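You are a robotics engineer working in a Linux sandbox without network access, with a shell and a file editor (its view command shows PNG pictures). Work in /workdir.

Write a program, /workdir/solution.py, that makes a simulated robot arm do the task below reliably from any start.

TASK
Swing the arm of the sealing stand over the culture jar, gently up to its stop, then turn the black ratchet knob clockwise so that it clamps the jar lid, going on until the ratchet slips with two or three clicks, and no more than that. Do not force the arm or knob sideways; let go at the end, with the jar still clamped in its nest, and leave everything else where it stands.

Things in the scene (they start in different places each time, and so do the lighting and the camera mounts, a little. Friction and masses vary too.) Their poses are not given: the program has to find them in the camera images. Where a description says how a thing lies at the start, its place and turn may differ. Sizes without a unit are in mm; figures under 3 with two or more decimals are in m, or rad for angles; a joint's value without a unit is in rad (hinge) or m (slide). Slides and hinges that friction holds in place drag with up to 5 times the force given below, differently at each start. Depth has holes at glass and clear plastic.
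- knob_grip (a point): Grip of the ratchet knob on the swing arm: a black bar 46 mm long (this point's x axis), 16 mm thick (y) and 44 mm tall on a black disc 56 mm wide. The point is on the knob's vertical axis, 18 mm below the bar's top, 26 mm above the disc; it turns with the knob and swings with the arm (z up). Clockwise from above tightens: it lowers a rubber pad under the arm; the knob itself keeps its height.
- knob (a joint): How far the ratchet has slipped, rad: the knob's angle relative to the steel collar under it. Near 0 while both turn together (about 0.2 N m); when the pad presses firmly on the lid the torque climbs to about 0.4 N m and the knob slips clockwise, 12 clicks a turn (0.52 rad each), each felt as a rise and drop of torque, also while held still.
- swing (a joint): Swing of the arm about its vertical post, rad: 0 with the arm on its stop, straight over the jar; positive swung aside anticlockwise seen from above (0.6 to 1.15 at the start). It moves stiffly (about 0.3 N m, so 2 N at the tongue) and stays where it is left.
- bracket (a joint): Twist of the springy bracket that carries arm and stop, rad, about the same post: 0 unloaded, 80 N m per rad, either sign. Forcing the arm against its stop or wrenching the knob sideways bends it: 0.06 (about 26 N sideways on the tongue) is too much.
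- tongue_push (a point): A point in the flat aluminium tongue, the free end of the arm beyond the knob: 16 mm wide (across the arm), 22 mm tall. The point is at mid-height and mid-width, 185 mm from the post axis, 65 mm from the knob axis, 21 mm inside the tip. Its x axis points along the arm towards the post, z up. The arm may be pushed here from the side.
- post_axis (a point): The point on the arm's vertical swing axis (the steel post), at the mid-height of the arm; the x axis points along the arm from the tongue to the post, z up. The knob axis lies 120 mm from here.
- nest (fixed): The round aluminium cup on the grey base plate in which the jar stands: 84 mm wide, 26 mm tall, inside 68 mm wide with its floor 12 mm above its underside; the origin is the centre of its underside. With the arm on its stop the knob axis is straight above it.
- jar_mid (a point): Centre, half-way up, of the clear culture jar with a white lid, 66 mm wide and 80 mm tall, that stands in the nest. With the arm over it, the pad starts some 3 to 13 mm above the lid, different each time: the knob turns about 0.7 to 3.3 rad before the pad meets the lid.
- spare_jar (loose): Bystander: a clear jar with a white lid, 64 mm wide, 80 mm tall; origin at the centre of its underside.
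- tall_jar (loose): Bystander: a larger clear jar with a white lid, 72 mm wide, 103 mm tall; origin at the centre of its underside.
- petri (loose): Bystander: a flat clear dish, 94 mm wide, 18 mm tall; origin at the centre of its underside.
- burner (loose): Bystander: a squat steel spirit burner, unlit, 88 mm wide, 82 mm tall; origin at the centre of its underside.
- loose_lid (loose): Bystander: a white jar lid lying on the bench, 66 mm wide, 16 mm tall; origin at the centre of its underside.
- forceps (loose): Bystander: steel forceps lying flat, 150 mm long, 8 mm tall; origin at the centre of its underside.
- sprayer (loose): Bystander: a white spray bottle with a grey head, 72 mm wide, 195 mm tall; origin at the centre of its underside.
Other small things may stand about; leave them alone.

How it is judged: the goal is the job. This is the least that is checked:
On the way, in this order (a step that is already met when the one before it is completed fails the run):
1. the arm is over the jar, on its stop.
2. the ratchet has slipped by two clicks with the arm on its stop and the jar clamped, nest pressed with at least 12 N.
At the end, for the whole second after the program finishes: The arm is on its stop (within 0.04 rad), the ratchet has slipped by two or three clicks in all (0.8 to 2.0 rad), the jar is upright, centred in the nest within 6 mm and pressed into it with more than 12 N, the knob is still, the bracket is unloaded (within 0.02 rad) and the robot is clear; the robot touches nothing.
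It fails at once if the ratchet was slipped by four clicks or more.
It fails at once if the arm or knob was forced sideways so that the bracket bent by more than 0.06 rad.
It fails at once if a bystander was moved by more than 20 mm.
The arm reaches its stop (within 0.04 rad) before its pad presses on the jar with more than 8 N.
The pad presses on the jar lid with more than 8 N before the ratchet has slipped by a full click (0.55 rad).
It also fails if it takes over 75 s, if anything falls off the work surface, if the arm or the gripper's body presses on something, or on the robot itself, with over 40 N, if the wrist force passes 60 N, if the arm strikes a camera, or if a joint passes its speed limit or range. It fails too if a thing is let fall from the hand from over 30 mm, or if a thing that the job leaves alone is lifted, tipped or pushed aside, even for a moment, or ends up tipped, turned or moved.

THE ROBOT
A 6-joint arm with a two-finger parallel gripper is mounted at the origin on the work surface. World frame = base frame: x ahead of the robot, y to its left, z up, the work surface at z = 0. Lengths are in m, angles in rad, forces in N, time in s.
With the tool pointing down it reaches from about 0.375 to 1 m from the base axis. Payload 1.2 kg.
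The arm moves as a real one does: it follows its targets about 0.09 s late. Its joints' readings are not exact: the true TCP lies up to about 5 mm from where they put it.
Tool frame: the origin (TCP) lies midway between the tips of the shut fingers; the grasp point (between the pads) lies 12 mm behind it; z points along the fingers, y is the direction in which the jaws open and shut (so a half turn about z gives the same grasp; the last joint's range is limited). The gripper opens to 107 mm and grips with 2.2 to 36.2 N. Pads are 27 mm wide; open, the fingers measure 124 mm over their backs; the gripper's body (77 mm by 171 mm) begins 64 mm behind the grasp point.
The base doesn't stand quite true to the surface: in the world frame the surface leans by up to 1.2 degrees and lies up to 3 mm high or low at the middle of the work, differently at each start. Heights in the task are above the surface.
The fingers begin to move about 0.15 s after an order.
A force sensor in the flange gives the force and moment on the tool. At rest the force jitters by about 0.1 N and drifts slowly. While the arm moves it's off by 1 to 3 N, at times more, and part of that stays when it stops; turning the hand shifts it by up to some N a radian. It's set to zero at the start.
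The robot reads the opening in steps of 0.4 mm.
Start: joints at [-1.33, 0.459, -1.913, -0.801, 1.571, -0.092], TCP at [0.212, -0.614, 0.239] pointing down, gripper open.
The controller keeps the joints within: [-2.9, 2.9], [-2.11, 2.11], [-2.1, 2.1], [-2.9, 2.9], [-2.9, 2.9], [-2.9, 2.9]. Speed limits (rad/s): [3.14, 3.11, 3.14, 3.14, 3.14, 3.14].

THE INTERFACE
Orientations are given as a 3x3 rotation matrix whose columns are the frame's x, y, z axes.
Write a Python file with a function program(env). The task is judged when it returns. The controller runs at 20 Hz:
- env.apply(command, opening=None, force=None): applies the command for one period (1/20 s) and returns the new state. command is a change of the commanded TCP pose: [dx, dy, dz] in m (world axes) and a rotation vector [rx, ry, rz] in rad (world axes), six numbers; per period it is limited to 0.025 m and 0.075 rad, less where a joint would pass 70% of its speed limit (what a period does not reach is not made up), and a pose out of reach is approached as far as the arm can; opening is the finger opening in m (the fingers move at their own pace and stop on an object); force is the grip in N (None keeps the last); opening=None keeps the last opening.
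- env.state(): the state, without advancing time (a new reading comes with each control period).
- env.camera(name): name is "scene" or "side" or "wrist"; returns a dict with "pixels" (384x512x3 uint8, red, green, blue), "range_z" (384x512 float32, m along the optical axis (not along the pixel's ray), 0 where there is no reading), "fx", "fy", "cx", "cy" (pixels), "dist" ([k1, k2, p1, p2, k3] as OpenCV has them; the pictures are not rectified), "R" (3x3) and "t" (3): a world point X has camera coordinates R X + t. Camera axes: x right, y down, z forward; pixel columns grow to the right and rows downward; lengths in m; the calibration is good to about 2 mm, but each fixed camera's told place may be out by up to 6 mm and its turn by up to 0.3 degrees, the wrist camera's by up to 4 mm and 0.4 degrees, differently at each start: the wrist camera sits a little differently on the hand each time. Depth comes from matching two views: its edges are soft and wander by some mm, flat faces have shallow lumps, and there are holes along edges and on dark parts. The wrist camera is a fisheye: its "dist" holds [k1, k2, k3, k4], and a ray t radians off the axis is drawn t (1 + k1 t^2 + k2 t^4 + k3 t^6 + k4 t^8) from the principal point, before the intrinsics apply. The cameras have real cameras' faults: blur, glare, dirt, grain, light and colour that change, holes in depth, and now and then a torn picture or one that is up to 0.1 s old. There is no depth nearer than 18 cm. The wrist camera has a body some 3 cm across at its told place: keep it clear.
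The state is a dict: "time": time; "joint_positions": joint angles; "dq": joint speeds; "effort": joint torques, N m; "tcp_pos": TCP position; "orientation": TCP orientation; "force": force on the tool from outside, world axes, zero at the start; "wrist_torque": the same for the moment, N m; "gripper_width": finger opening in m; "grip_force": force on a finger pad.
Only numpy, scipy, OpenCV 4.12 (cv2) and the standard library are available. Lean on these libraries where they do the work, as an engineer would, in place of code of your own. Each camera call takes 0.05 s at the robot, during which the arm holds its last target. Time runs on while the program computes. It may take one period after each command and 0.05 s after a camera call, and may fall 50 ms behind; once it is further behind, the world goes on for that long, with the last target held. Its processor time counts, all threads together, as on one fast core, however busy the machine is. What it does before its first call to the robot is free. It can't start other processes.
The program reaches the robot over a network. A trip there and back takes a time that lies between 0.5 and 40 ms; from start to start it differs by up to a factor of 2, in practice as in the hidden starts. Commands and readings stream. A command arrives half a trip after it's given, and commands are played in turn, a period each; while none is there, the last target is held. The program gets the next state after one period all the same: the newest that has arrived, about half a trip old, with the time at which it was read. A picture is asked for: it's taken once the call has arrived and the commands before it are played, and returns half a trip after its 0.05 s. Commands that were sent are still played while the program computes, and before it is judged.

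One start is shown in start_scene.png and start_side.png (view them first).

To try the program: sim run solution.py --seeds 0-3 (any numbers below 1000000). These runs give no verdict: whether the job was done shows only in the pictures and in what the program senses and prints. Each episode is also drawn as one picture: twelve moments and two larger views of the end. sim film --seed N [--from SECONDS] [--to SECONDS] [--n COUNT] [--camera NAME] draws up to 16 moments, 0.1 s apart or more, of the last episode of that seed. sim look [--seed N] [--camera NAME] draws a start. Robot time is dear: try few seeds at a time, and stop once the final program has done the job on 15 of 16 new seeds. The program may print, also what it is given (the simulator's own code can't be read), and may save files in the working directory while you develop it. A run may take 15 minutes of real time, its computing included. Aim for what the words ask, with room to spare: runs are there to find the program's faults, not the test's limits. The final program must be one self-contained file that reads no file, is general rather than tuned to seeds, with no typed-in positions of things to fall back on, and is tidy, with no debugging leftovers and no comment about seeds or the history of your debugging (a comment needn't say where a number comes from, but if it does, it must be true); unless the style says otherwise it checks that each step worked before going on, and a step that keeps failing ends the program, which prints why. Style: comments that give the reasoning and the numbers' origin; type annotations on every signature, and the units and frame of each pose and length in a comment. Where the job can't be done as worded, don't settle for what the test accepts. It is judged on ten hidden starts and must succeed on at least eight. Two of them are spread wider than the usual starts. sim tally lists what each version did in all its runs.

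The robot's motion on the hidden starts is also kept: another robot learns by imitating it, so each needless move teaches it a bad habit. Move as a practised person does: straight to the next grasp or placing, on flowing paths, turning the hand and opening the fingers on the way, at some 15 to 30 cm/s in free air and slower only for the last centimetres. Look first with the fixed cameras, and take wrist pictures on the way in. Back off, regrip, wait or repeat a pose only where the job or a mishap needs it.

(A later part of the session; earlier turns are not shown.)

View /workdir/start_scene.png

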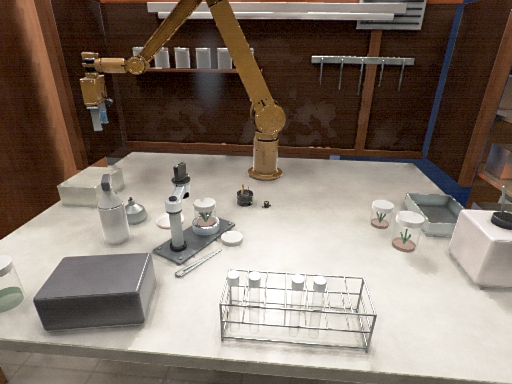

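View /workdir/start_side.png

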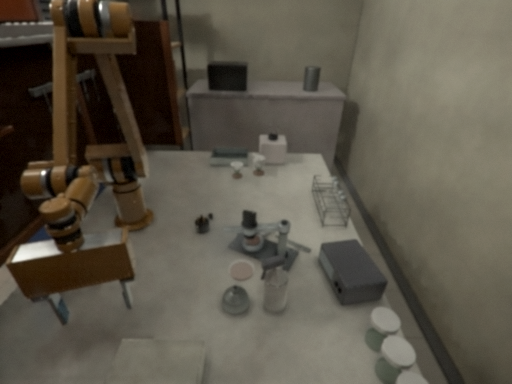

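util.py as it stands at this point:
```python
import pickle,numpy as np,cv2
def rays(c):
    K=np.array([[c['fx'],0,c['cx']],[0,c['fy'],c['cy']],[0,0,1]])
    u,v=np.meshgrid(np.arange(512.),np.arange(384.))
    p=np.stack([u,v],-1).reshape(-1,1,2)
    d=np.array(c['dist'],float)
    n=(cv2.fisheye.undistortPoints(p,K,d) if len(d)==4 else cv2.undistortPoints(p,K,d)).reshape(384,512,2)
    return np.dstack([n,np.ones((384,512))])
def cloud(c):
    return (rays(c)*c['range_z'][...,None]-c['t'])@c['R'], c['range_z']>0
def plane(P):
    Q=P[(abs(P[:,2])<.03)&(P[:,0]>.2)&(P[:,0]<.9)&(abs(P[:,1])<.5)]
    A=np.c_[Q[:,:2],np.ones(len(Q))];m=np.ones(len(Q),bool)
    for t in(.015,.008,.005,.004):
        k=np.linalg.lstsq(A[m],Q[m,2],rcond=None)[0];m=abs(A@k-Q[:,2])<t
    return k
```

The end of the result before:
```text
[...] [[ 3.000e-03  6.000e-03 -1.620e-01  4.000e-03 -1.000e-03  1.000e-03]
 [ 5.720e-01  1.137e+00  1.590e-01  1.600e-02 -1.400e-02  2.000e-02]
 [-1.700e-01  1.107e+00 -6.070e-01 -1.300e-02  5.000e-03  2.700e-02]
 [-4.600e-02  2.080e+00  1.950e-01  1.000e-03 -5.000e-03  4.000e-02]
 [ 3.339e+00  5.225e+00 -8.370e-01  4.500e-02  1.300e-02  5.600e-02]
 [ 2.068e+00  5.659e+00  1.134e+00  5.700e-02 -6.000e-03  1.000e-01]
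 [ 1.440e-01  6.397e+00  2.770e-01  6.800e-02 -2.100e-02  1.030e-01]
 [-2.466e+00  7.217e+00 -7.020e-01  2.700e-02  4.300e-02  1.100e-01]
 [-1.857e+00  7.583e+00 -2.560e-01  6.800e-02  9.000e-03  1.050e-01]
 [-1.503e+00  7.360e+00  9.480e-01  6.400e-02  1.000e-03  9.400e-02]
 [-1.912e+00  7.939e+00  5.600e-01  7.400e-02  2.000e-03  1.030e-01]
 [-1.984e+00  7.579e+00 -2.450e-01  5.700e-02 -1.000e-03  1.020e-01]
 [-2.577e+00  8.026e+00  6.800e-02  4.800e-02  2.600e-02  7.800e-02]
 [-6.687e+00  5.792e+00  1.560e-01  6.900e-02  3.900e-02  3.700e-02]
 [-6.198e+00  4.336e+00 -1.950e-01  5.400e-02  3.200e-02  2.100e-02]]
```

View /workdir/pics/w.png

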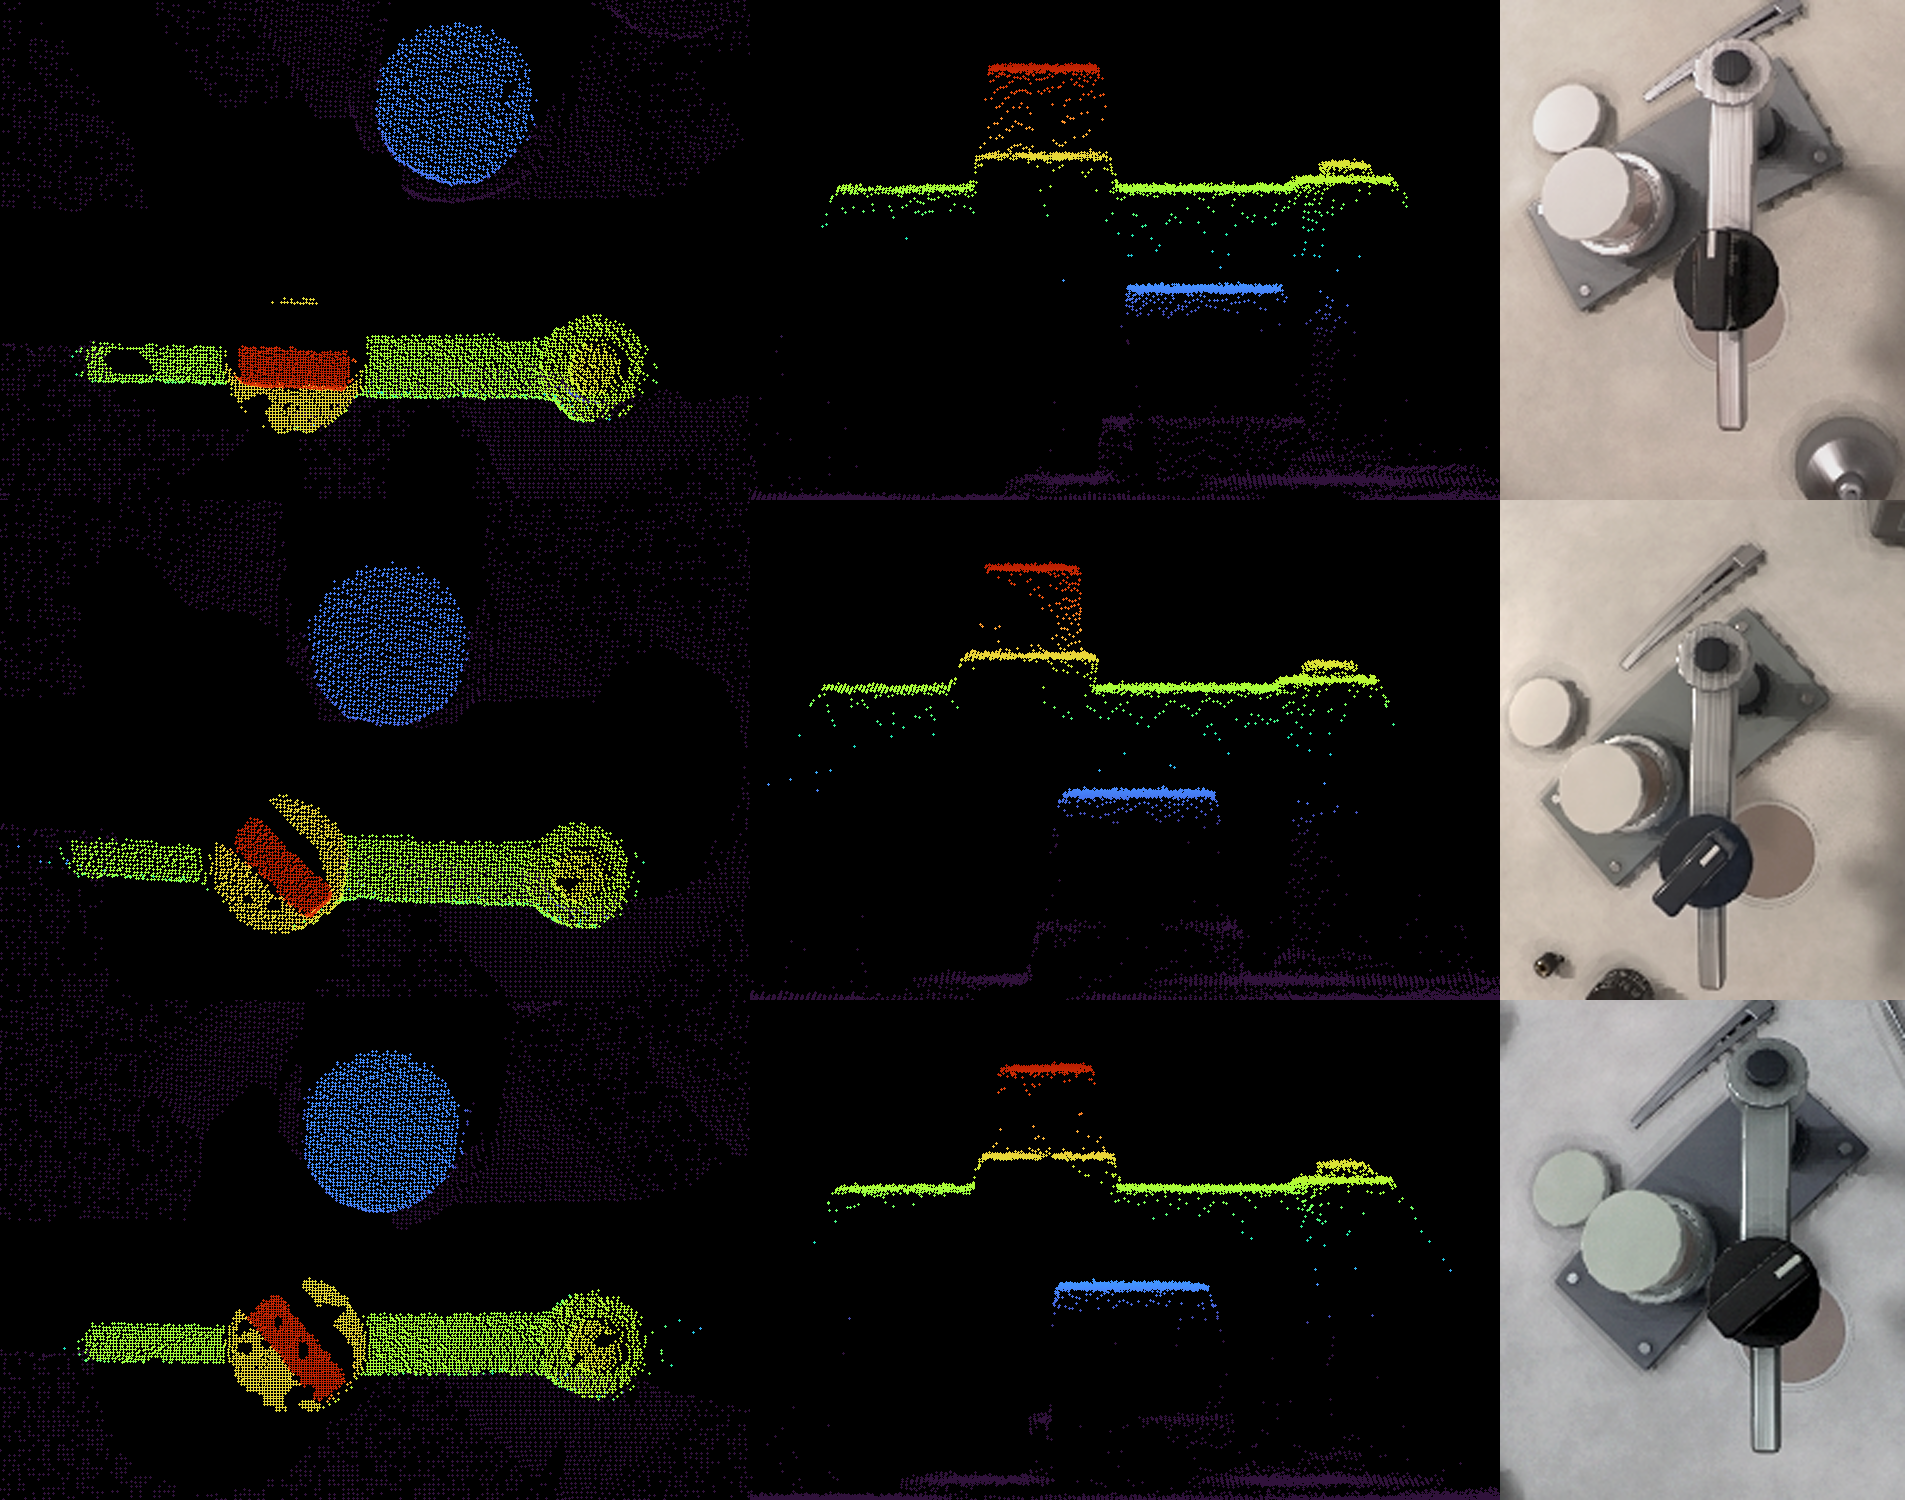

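```bash
cd /workdir; cat > fk.py <<'E'
from util import *
import glob
from scipy.optimize import least_squares
from scipy.spatial.transform import Rotation as Ro
np.set_printoptions(suppress=True,precision=4,linewidth=150)
L=sum([pickle.load(open(f,'rb'))['log'] for f in glob.glob('data/ex1*')],[])
q=np.array([s['joint_positions'] for s in L]);p=np.array([s['tcp_pos'] for s in L]);R=np.array([s['orientation'] for s in L])
rot=lambda a,t:Ro.from_euler(a,t).as_matrix()
R1=rot('z',q[:,0]);R2=R1@rot('y',q[:,1]);R3=R2@rot('y',-q[:,2]);R4=R3@rot('y',q[:,3]-np.pi/2)
for ax in 'xy':
  for sg in(1,-1):
    R5=R4@rot(ax,sg*(q[:,4]-np.pi/2));R6=R5@rot('z',-q[:,5])@np.diag([1,-1,-1]);e=abs(R6-R).max();print(ax,sg,e)
    if e<.005:
        A=np.stack([R1[:,:,2],R1[:,:,1],R2[:,:,2],R3[:,:,2],R4[:,:,0],R6[:,:,2],R1[:,:,0],R2[:,:,0],R3[:,:,0],R4[:,:,2]],-1).reshape(-1,10)
        for n in(6,10):
            k=np.linalg.lstsq(A[:,:n],p.ravel(),rcond=None)[0];print(k,abs(A[:,:n]@k-p.ravel()).max())
E
python3 fk.py
```

View /workdir/pics/film_19_0.png

```text
x 1 7.771561172376096e-16
[0.2636 0.06   0.5184 0.3792 0.1538 0.2178] 1.1102230246251565e-15
[ 0.2636  0.06    0.5184  0.3792  0.1538  0.2178 -0.      0.     -0.     -0.    ] 7.771561172376096e-16
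x -1 0.16991902393973457
y 1 0.11257068309435132
y -1 0.11262604964575246
```

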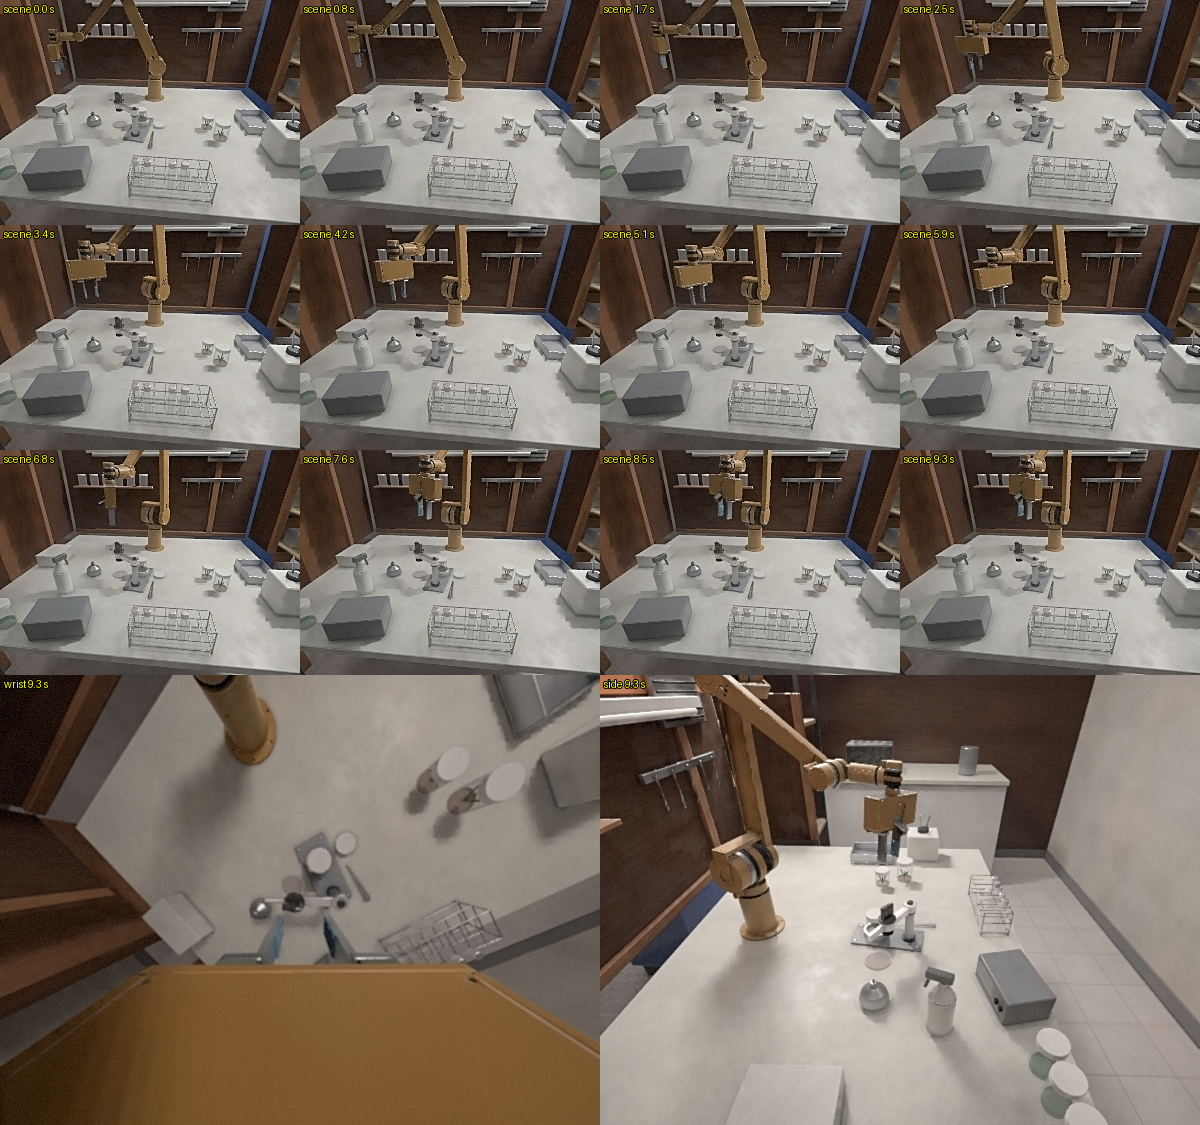

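```bash
cd /workdir; cat > rb.py <<'E'
from util import *
from scipy.spatial.transform import Rotation as Ro
R1=Ro.from_euler('z',-1.33).as_matrix();A=[];C=[]
for k in range(16):
    d=pickle.load(open(f'data/cap{k}.pkl','rb'))
    for n,cl in(('scene',(0,255,255)),('side',(255,120,0))):
        c=d[n][0];P,ok=cloud(c);z=c['range_z'];ok&=(cv2.dilate(z,np.ones((3,3)))-z<.03);Q=P[ok]@R1
        m=(abs(Q[:,1]-.03)<.17)&(Q[:,0]>-.1)&(Q[:,0]<.8)&(Q[:,2]>.2)&(Q[:,2]<.85);A.append(Q[m]);C.append(np.tile(cl,(m.sum(),1)))
A=np.vstack(A);C=np.vstack(C);o=np.random.permutation(len(A));A=A[o];C=C[o]
def v(a,b,w,h):
    im=np.zeros((h,w,3),'u1');i=(b*1500).astype(int);j=(a*1500).astype(int);m=(i>=0)&(i<h)&(j>=0)&(j<w);im[i[m],j[m]]=C[m];im[::75]=90;im[:,::75]=90;return im
cv2.imwrite('pics/rb.png',np.vstack([v(A[:,0]+.1,.85-A[:,2],1350,975),v(A[:,0]+.1,.2-A[:,1],1350,525)]))
d=pickle.load(open('data/cap8.pkl','rb'))
cv2.imwrite('pics/rb2.png',np.hstack([cv2.resize(d['side'][0]['pixels'][:340,:200,::-1],None,fx=3,fy=3,interpolation=2),cv2.resize(d['scene'][0]['pixels'][:170,60:260,::-1],None,fx=6,fy=6,interpolation=2)]))
E
python3 rb.py
```

View /workdir/pics/rb.png

View /workdir/pics/rb2.png

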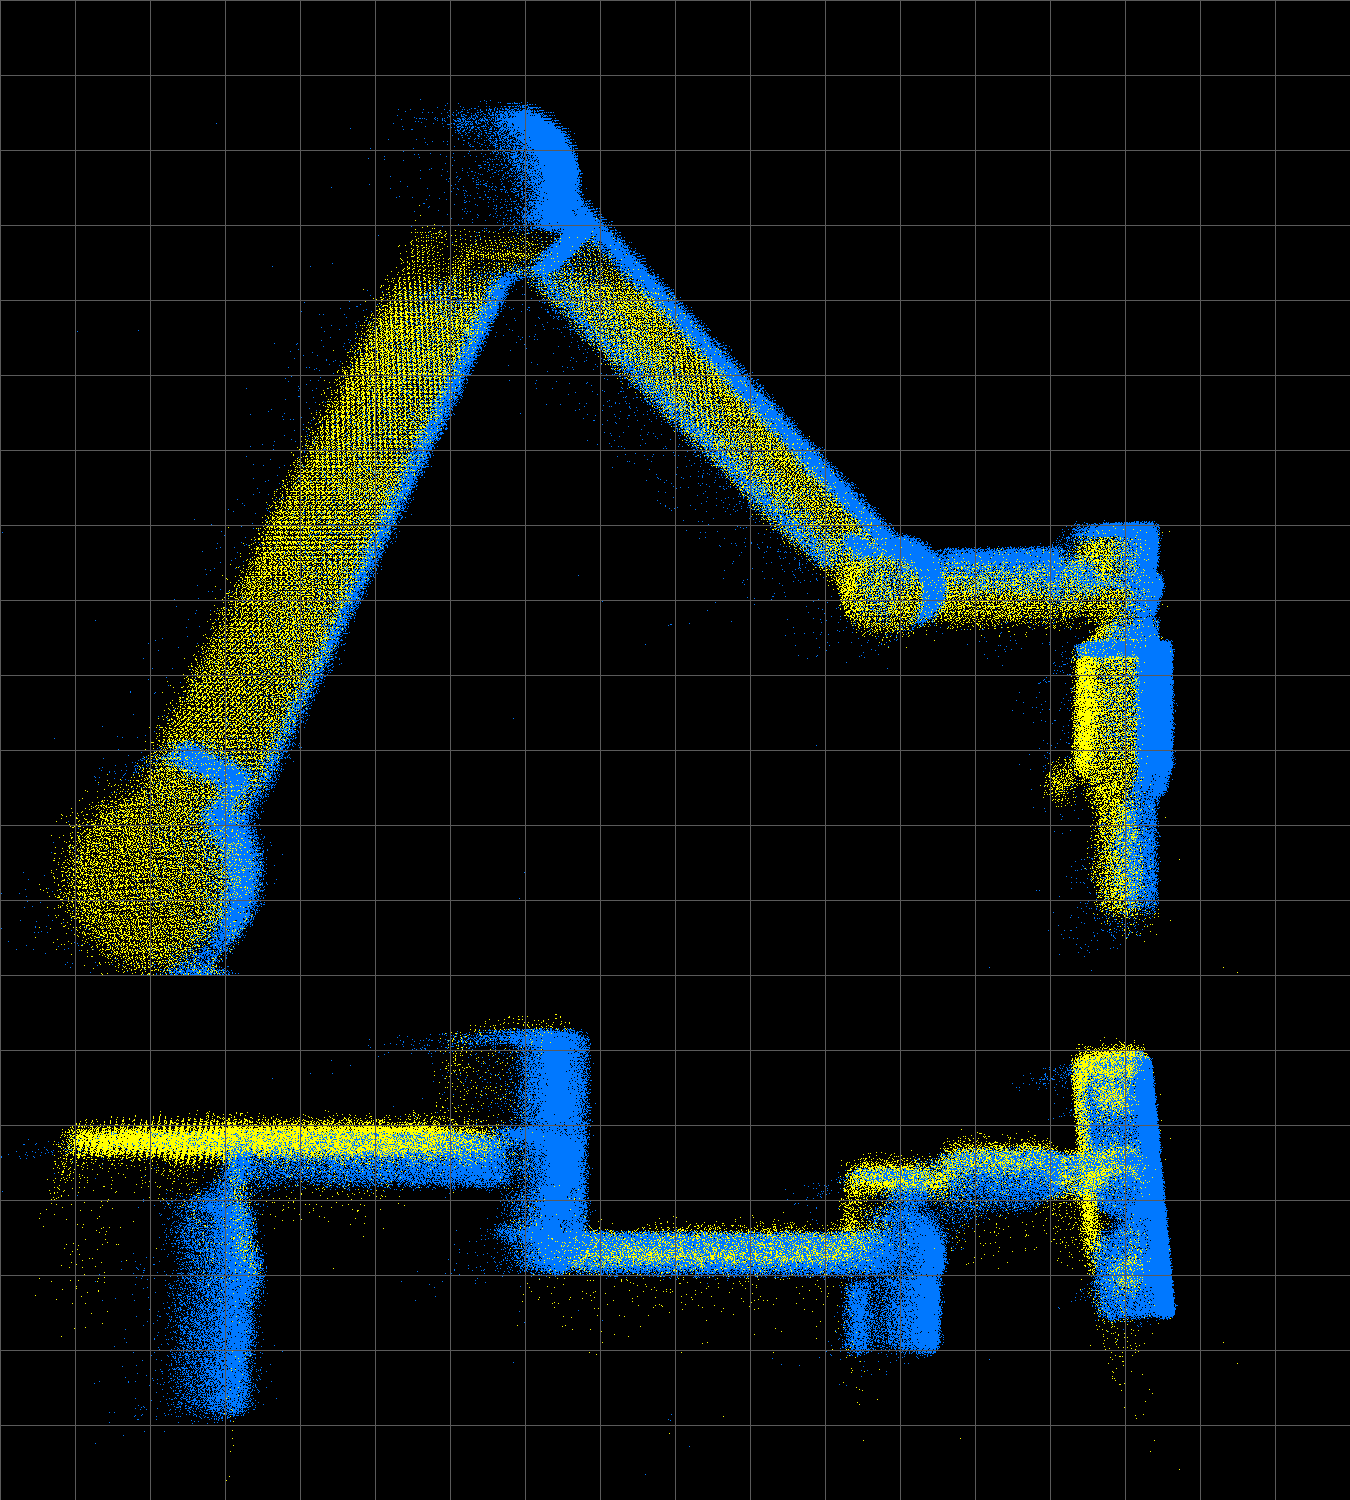

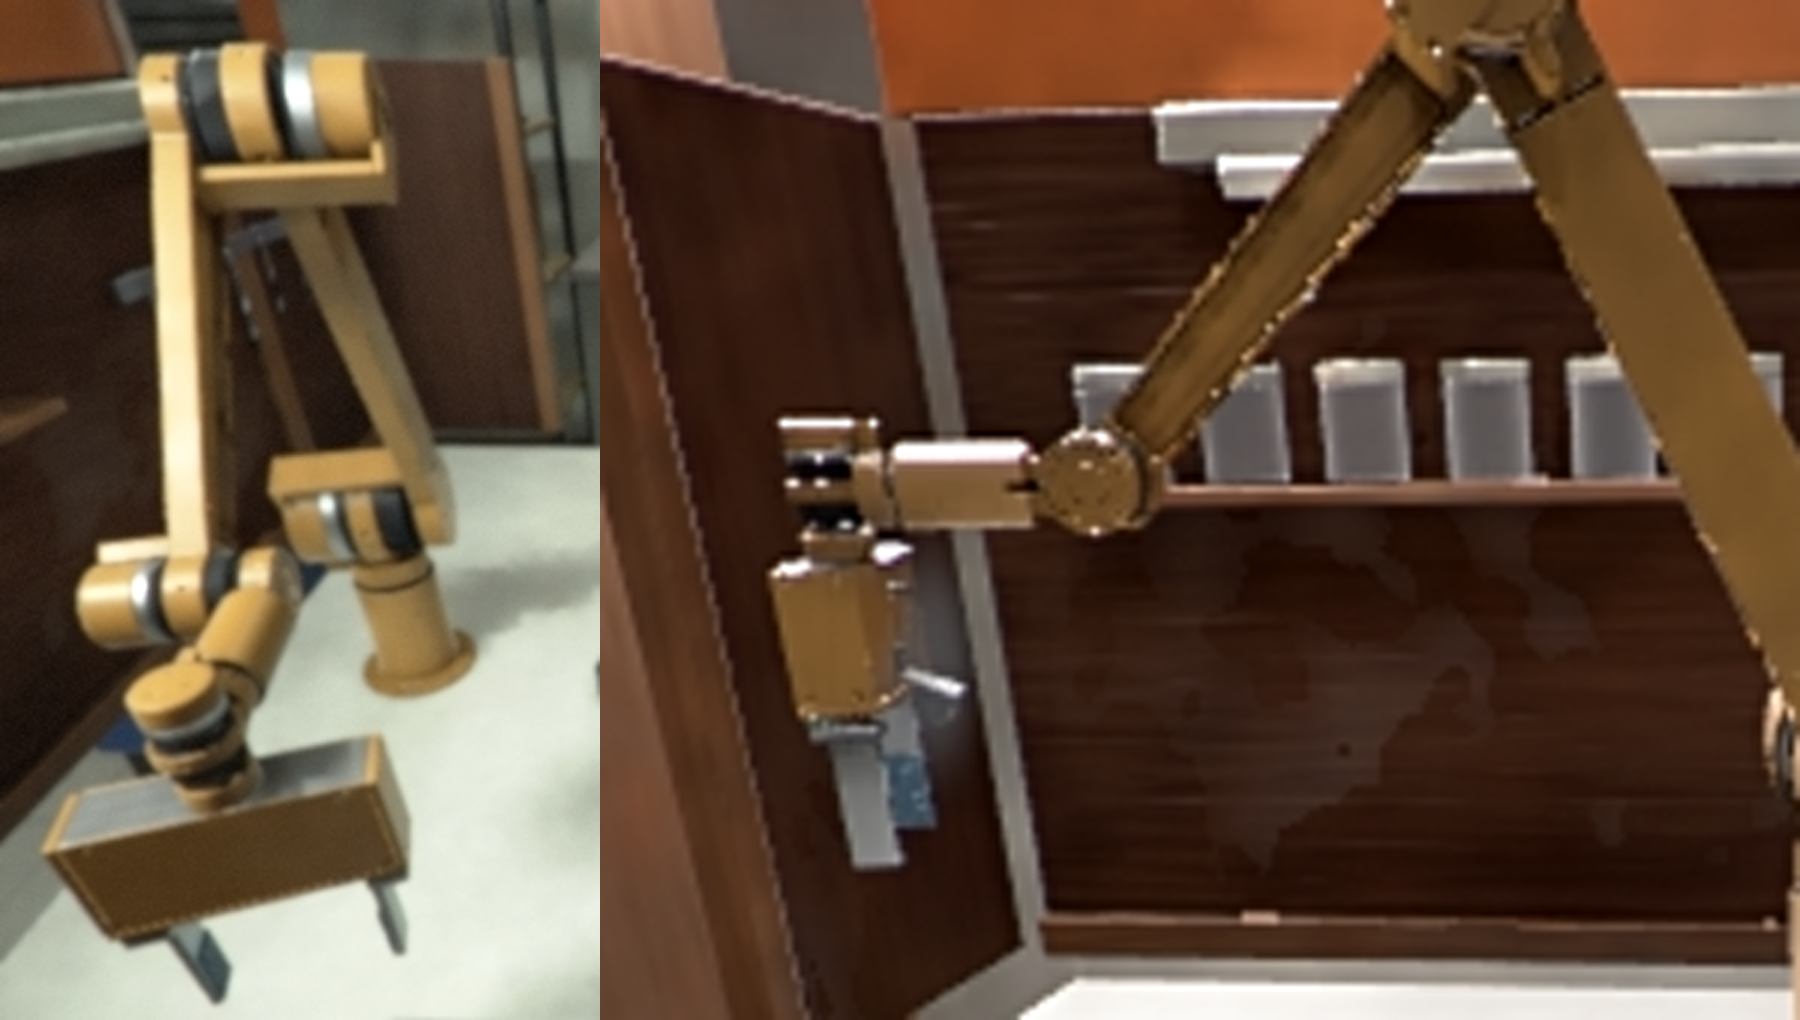

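```bash
cd /workdir; cat > ex2.py <<'E'
import numpy as np,pickle
from scipy.spatial.transform import Rotation as Ro
rot=lambda a,t:Ro.from_euler(a,t).as_matrix()
def fk(q):
    R1=rot('z',q[0]);R2=R1@rot('y',q[1]);R3=R2@rot('y',-q[2]);R4=R3@rot('y',q[3]-np.pi/2);R6=R4@rot('x',q[4]-np.pi/2)@rot('z',-q[5])@np.diag([1,-1,-1])
    return np.c_[R1[:,2],R1[:,1],R2[:,2],R3[:,2],R4[:,0],R6[:,2]]@[.2636,.06,.5184,.3792,.1538,.2178],R6
def program(env):
    s=env.state();q=s['joint_positions'].copy();q[3]=np.pi/2-q[1]+q[2];q[4]=np.pi/2;log=[];pics=[]
    def go(g,T):
        n=int(T*20);q0=q.copy();f=lambda t:t*t*(3-2*t)
        for i in range(n):
            a=fk(q);q[:]=q0+(np.array(g)-q0)*f((i+1)/n);b=fk(q)
            s=env.apply(np.r_[b[0]-a[0],Ro.from_matrix(b[1]@a[1].T).as_rotvec()],opening=0.);log.append((q.copy(),s))
            if abs(s['joint_positions']-q).max()>.5: raise RuntimeError
    try:
        go([-.45,.62,-1.35,2.4,-1.571,.6],5);go(q.copy(),.5);pics+=[env.camera(n) for n in('wrist','side','scene')]
        go([-.45,.62,-1.35,2.6,-1.571,-2.8],3.6);go(q.copy(),.3);go([-.45,.62,-1.35,2.6,-1.571,2.8],6)
        go([-.45,.62,-1.35,2.87,-1.571,2.8],3);go(q.copy(),.3);pics+=[env.camera('side')]
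    except RuntimeError: print('lost')
    pickle.dump((log,pics),open('/workdir/data/ex2.pkl','wb'))
E
sim run ex2.py --seeds 0; cat > v3.py <<'E'
from util import *
np.set_printoptions(suppress=True,precision=3,linewidth=220)
log,pics=pickle.load(open('data/ex2.pkl','rb'))
for i,(q,s) in enumerate(log):
    R=s['orientation']
    if i%8==0 or 45<i<58: print(i,q[3:],s['joint_positions']-q,R.T@s['force'],R.T@s['wrist_torque'],s['effort'][3:])
cv2.imwrite('pics/w.png',np.hstack([c['pixels'][...,::-1] for c in pics]))
E
python3 v3.py
```

```text
seed 0: ran (20.25 s)
  peaks (forces smoothed over 0.04 s; joint_speed as a share of its limit): {'wrist_N': 0.42, 'joint_speed': 0.45}
seed 0 drawn, picture: /workdir/pics/film_20_0.png
1 run
0 [-0.8    1.57  -0.092] [-0.    -0.    -0.     0.     0.001 -0.   ] [ 0.009 -0.017 -0.022] [ 0.004 -0.005 -0.001] [-1.92  -0.026  0.006]
8 [-0.728  1.499 -0.077] [-0.007 -0.003 -0.005 -0.025  0.025 -0.006] [ 0.159  0.346 -0.254] [0.004 0.043 0.004] [-1.545 -0.139  0.094]
16 [-0.555  1.329 -0.039] [-0.013 -0.003 -0.008 -0.047  0.047 -0.01 ] [ 0.846  0.209 -0.686] [0.128 0.126 0.008] [-1.424 -0.276  0.092]
24 [-0.301  1.08   0.016] [-0.018 -0.004 -0.012 -0.065  0.065 -0.014] [-0.456  1.479 -0.251] [0.21  0.234 0.011] [-1.181 -0.447  0.097]
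32 [0.015 0.77  0.084] [-0.022 -0.005 -0.014 -0.078  0.078 -0.017] [-1.901  0.145  0.363] [0.368 0.334 0.   ] [-0.837 -0.571  0.085]
40 [0.372 0.419 0.161] [-0.024 -0.005 -0.015 -0.087  0.086 -0.019] [-1.736  1.655  1.055] [ 0.325  0.406 -0.001] [-0.468 -0.562  0.084]
46 [0.656 0.141 0.223] [-0.025 -0.005 -0.016 -0.09   0.089 -0.019] [-2.112  1.085  4.137] [ 0.276  0.447 -0.007] [-0.21  -0.433  0.088]
47 [0.703 0.094 0.233] [-0.025 -0.005 -0.016 -0.09   0.089 -0.019] [-2.291  0.337  4.337] [ 0.287  0.444 -0.016] [-0.149 -0.411  0.097]
48 [0.751 0.047 0.243] [-0.025 -0.005 -0.016 -0.09   0.089 -0.019] [-3.647 -0.343  4.37 ] [ 0.263  0.423 -0.026] [-0.116 -0.363  0.091]
49 [ 0.799 -0.     0.254] [-0.025 -0.005 -0.016 -0.091  0.09  -0.02 ] [-3.339  0.003  5.295] [ 0.262  0.436 -0.025] [-0.665 -0.363  0.046]
50 [ 0.847 -0.047  0.264] [-0.025 -0.006 -0.019 -0.102  0.089 -0.029] [-3.233  1.012  5.035] [ 0.196  0.477 -0.031] [ 0.616 -0.27   0.15 ]
51 [ 0.895 -0.094  0.275] [-0.025 -0.007 -0.021 -0.102  0.09  -0.027] [-3.254  0.227  6.442] [ 0.242  0.462 -0.021] [ 0.217 -0.309  0.095]
52 [ 0.943 -0.141  0.285] [-0.025 -0.007 -0.018 -0.094  0.09  -0.023] [-3.995  0.007  5.421] [ 0.223  0.443 -0.034] [-0.235 -0.256  0.091]
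53 [ 0.991 -0.188  0.295] [-0.025 -0.006 -0.016 -0.092  0.089 -0.021] [-3.216 -1.362  5.036] [ 0.185  0.466 -0.037] [ 0.08  -0.187  0.078]
54 [ 1.039 -0.235  0.306] [-0.025 -0.005 -0.016 -0.091  0.089 -0.02 ] [-3.474 -0.932  4.651] [ 0.17   0.433 -0.047] [ 0.13  -0.162  0.1  ]
55 [ 1.086 -0.282  0.316] [-0.024 -0.005 -0.016 -0.09   0.089 -0.02 ] [-2.782 -0.18   5.69 ] [ 0.154  0.465 -0.04 ] [ 0.156 -0.131  0.094]
56 [ 1.133 -0.328  0.326] [-0.024 -0.005 -0.016 -0.09   0.088 -0.019] [-5.396  0.279  7.065] [ 0.151  0.454 -0.046] [ 0.2  -0.09  0.09]
57 [ 1.18  -0.374  0.336] [-0.024 -0.005 -0.016 -0.089  0.088 -0.019] [-5.353 -0.065  6.598] [ 0.142  0.447 -0.049] [ 0.264 -0.067  0.085]
64 [ 1.498 -0.686  0.405] [-0.023 -0.005 -0.015 -0.084  0.083 -0.018] [-7.389 -3.016  6.517] [ 0.109  0.402 -0.075] [0.568 0.131 0.098]
72 [ 1.826 -1.008  0.476] [-0.02  -0.004 -0.013 -0.074  0.072 -0.016] [-7.156 -6.27   4.911] [ 0.15   0.316 -0.086] [0.935 0.201 0.085]
80 [ 2.097 -1.274  0.535] [-0.015 -0.003 -0.01  -0.059  0.058 -0.013] [-8.78  -6.039  3.252] [ 0.217  0.175 -0.087] [1.291 0.146 0.096]
88 [ 2.292 -1.465  0.577] [-0.01  -0.002 -0.006 -0.039  0.038 -0.008] [-8.667 -6.153  2.732] [ 0.304 -0.    -0.105] [1.544 0.027 0.102]
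96 [ 2.392 -1.563  0.598] [-0.003 -0.001 -0.002 -0.014  0.014 -0.003] [-9.999 -7.303  1.54 ] [ 0.35  -0.096 -0.105] [ 1.657 -0.044  0.08 ]
104 [ 2.4   -1.571  0.6  ] [ 0.    -0.     0.     0.001  0.     0.   ] [-9.944 -7.684  0.406] [ 0.364 -0.129 -0.1  ] [ 1.757 -0.08   0.088]
112 [ 2.401 -1.571  0.583] [ 0.    -0.     0.    -0.     0.     0.014] [-9.386 -7.067  0.823] [ 0.359 -0.107 -0.094] [ 1.783 -0.048 -0.108]
120 [ 2.413 -1.571  0.386] [ 0.    -0.     0.    -0.003  0.     0.063] [-8.927 -8.395  0.768] [ 0.338 -0.092 -0.102] [ 1.779 -0.028 -0.122]
128 [ 2.434 -1.571  0.015] [ 0.    -0.     0.    -0.005  0.     0.1  ] [-6.797 -8.235  0.661] [ 0.294 -0.009 -0.081] [ 1.823 -0.032 -0.131]
136 [ 2.463 -1.571 -0.476] [ 0.    -0.     0.    -0.007  0.     0.124] [-5.276 -9.605  1.088] [ 0.213  0.035 -0.072] [ 1.859 -0.035 -0.12 ]
144 [ 2.496 -1.571 -1.029] [ 0.    -0.     0.    -0.007  0.     0.135] [-1.784 -7.529  0.784] [ 0.145  0.05  -0.031] [ 1.895 -0.048 -0.131]
152 [ 2.529 -1.571 -1.59 ] [ 0.    -0.     0.    -0.007  0.     0.132] [-0.573 -4.78   0.052] [ 0.022  0.015 -0.017] [ 1.937 -0.054 -0.122]
160 [ 2.559 -1.571 -2.101] [ 0.    -0.     0.    -0.006  0.     0.116] [ 1.147 -1.703 -0.315] [-0.066 -0.004  0.004] [ 1.992 -0.052 -0.128]
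168 [ 2.583 -1.571 -2.508] [ 0.    -0.     0.    -0.005  0.     0.086] [0.434 1.026 1.451] [-0.107 -0.097 -0.004] [ 2.021 -0.049 -0.109]
176 [ 2.597 -1.571 -2.753] [ 0.    -0.     0.    -0.002  0.     0.043] [-0.742  2.44  -0.165] [-0.122 -0.126 -0.007] [ 2.022 -0.051 -0.096]
184 [ 2.6   -1.571 -2.8  ] [ 0.    -0.     0.     0.     0.     0.001] [-1.752  1.701  0.599] [-0.099 -0.152 -0.012] [ 2.054 -0.054 -0.093]
192 [ 2.6   -1.571 -2.772] [ 0.    -0.     0.     0.001  0.    -0.016] [-1.415  1.57   0.195] [-0.083 -0.137 -0.01 ] [ 2.048 -0.047  0.102]
200 [ 2.6   -1.571 -2.617] [ 0.    -0.     0.     0.001  0.    -0.046] [-1.599  1.792  0.584] [-0.099 -0.109 -0.004] [ 2.039 -0.059  0.108]
208 [ 2.6   -1.571 -2.346] [ 0.    -0.     0.     0.001  0.    -0.073] [1.128 0.03  0.601] [-0.077 -0.071  0.005] [ 2.042 -0.056  0.112]
216 [ 2.6   -1.571 -1.977] [ 0.    -0.     0.     0.001  0.    -0.094] [ 0.905 -1.44   0.51 ] [-0.052 -0.04  -0.001] [ 2.053 -0.063  0.129]
224 [ 2.6   -1.571 -1.531] [ 0.    -0.     0.     0.001  0.    -0.111] [ 0.604 -4.134  1.894] [ 0.024  0.004 -0.01 ] [ 2.047 -0.053  0.13 ]
232 [ 2.6   -1.571 -1.028] [ 0.    -0.     0.     0.001  0.    -0.123] [ 0.275 -6.508  0.997] [ 0.108  0.03  -0.024] [ 2.033 -0.061  0.138]
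240 [ 2.6   -1.571 -0.488] [ 0.    -0.     0.     0.001  0.    -0.13 ] [-2.889 -8.063 -0.36 ] [ 0.215  0.    -0.05 ] [ 2.028 -0.053  0.132]
248 [ 2.6   -1.571  0.07 ] [ 0.    -0.     0.     0.001  0.    -0.133] [-5.132 -8.515 -0.404] [ 0.282 -0.077 -0.075] [ 2.025 -0.047  0.14 ]
256 [ 2.6   -1.571  0.625] [ 0.    -0.     0.     0.001  0.    -0.131] [-9.408 -7.051  0.299] [ 0.279 -0.206 -0.105] [ 2.036 -0.05   0.13 ]
264 [ 2.6   -1.571  1.158] [ 0.    -0.     0.     0.001  0.    -0.124] [-10.127  -5.228  -0.194] [ 0.245 -0.292 -0.109] [ 2.018 -0.04   0.125]
272 [ 2.6   -1.571  1.649] [ 0.    -0.     0.     0.001  0.    -0.112] [-11.964  -2.403   0.366] [ 0.168 -0.355 -0.108] [ 2.04  -0.037  0.117]
280 [ 2.6   -1.571  2.077] [ 0.    -0.     0.     0.001  0.    -0.096] [-10.365  -0.098   0.312] [ 0.097 -0.376 -0.093] [ 2.036 -0.043  0.125]
288 [ 2.6   -1.571  2.423] [ 0.    -0.     0.     0.001  0.    -0.074] [-8.245  2.317  1.24 ] [ 0.007 -0.338 -0.073] [ 2.039 -0.049  0.1  ]
296 [ 2.6   -1.571  2.667] [ 0.    -0.     0.     0.001  0.    -0.049] [-6.958  3.177  0.386] [-0.044 -0.314 -0.054] [ 2.039 -0.045  0.1  ]
304 [ 2.6   -1.571  2.79 ] [ 0.    -0.     0.     0.001  0.    -0.018] [-5.878  3.116  1.082] [-0.077 -0.29  -0.041] [ 2.036 -0.052  0.088]
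312 [ 2.605 -1.571  2.8  ] [ 0.    -0.     0.    -0.002  0.     0.   ] [-5.604  2.627  0.735] [-0.067 -0.286 -0.04 ] [ 2.07  -0.061  0.097]
320 [ 2.633 -1.571  2.8  ] [ 0.    -0.     0.    -0.007  0.     0.   ] [-5.741  2.683  0.104] [-0.05  -0.26  -0.049] [ 2.097 -0.058  0.061]
328 [ 2.676 -1.571  2.8  ] [ 0.    -0.     0.    -0.011  0.     0.   ] [-6.195  2.221  0.764] [-0.053 -0.263 -0.053] [ 2.139 -0.076  0.04 ]
336 [ 2.728 -1.571  2.8  ] [ 0.    -0.     0.    -0.012 -0.     0.   ] [-5.931  2.656 -1.089] [-0.064 -0.209 -0.044] [ 2.173 -0.085  0.002]
344 [ 2.781 -1.571  2.8  ] [ 0.    -0.     0.    -0.012 -0.     0.   ] [-6.016  3.478  0.961] [-0.107 -0.178 -0.051] [ 2.218 -0.088 -0.026]
352 [ 2.828 -1.571  2.8  ] [ 0.    -0.     0.    -0.009 -0.     0.   ] [-5.952  2.054  0.328] [-0.082 -0.154 -0.051] [ 2.243 -0.077 -0.061]
360 [ 2.86  -1.571  2.8  ] [ 0.    -0.     0.    -0.005 -0.     0.   ] [-6.436  3.927  0.621] [-0.127 -0.147 -0.055] [ 2.255 -0.075 -0.091]
368 [ 2.87  -1.571  2.8  ] [ 0. -0.  0.  0. -0.  0.] [-5.618  2.829  0.416] [-0.113 -0.121 -0.044] [ 2.249 -0.08  -0.097]
```

View /workdir/pics/film_20_0.png

```bash
cd /workdir; cat >> util.py <<'E'
def plot(x,ys,w=900,h=250,title=''):
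    im=np.full((h,w,3),255,'u1');ys=np.array(ys,float);x=np.array(x,float);lo,hi=np.nanmin(ys),np.nanmax(ys)+1e-9
    X=lambda v:(50+(v-x.min())/(np.ptp(x)+1e-9)*(w-60));Y=lambda v:(h-20-(v-lo)/(hi-lo)*(h-40))
    def ticks(a,b,n):
        s=10**np.floor(np.log10((b-a)/n));s*=[k for k in(1,2,5,10) if (b-a)/(s*k)<=n][0];return np.arange(np.ceil(a/s)*s,b,s)
    for t in ticks(lo,hi,8): cv2.line(im,(50,int(Y(t))),(w,int(Y(t))),(220,)*3);cv2.putText(im,f'{t:.3g}' if abs(t)>1e-9 else '0',(0,int(Y(t))),0,.4,(0,0,0))
    for t in ticks(x.min(),x.max()+1e-9,16): cv2.line(im,(int(X(t)),0),(int(X(t)),h-20),(220,)*3);cv2.putText(im,f'{t:.3g}',(int(X(t))-8,h-5),0,.4,(0,0,0))
    for y,c in zip(ys,[(0,0,255),(0,150,0),(255,0,0),(0,0,0),(255,0,255),(0,150,255)]): cv2.polylines(im,[np.c_[X(x),Y(y)].astype('i4')],False,c,1,16)
    cv2.putText(im,title,(60,14),0,.5,(0,0,0));return im
E
cat > v4.py <<'E'
from util import *
np.set_printoptions(suppress=True,precision=4,linewidth=220)
log,pics=pickle.load(open('data/ex2.pkl','rb'));S=[s for q,s in log]
g=lambda k,a=104,b=310:np.array([s[k] for s in S[a:b]])
q=g('joint_positions')[:,5];R=g('orientation')
T=lambda v:np.einsum('nji,nj->in',R,v)
cv2.imwrite('pics/p.png',np.vstack([np.hstack([plot(q,g('force').T,title='F world'),plot(q,T(g('force')),title='F tool')]),np.hstack([plot(q,g('wrist_torque').T,title='M world'),plot(q,T(g('wrist_torque')),title='M tool')]),np.hstack([plot(q,g('effort').T[5:],title='e6'),plot(q,g('wrist_torque').T[2:])])]))
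E
python3 v4.py
```

View /workdir/pics/p.png

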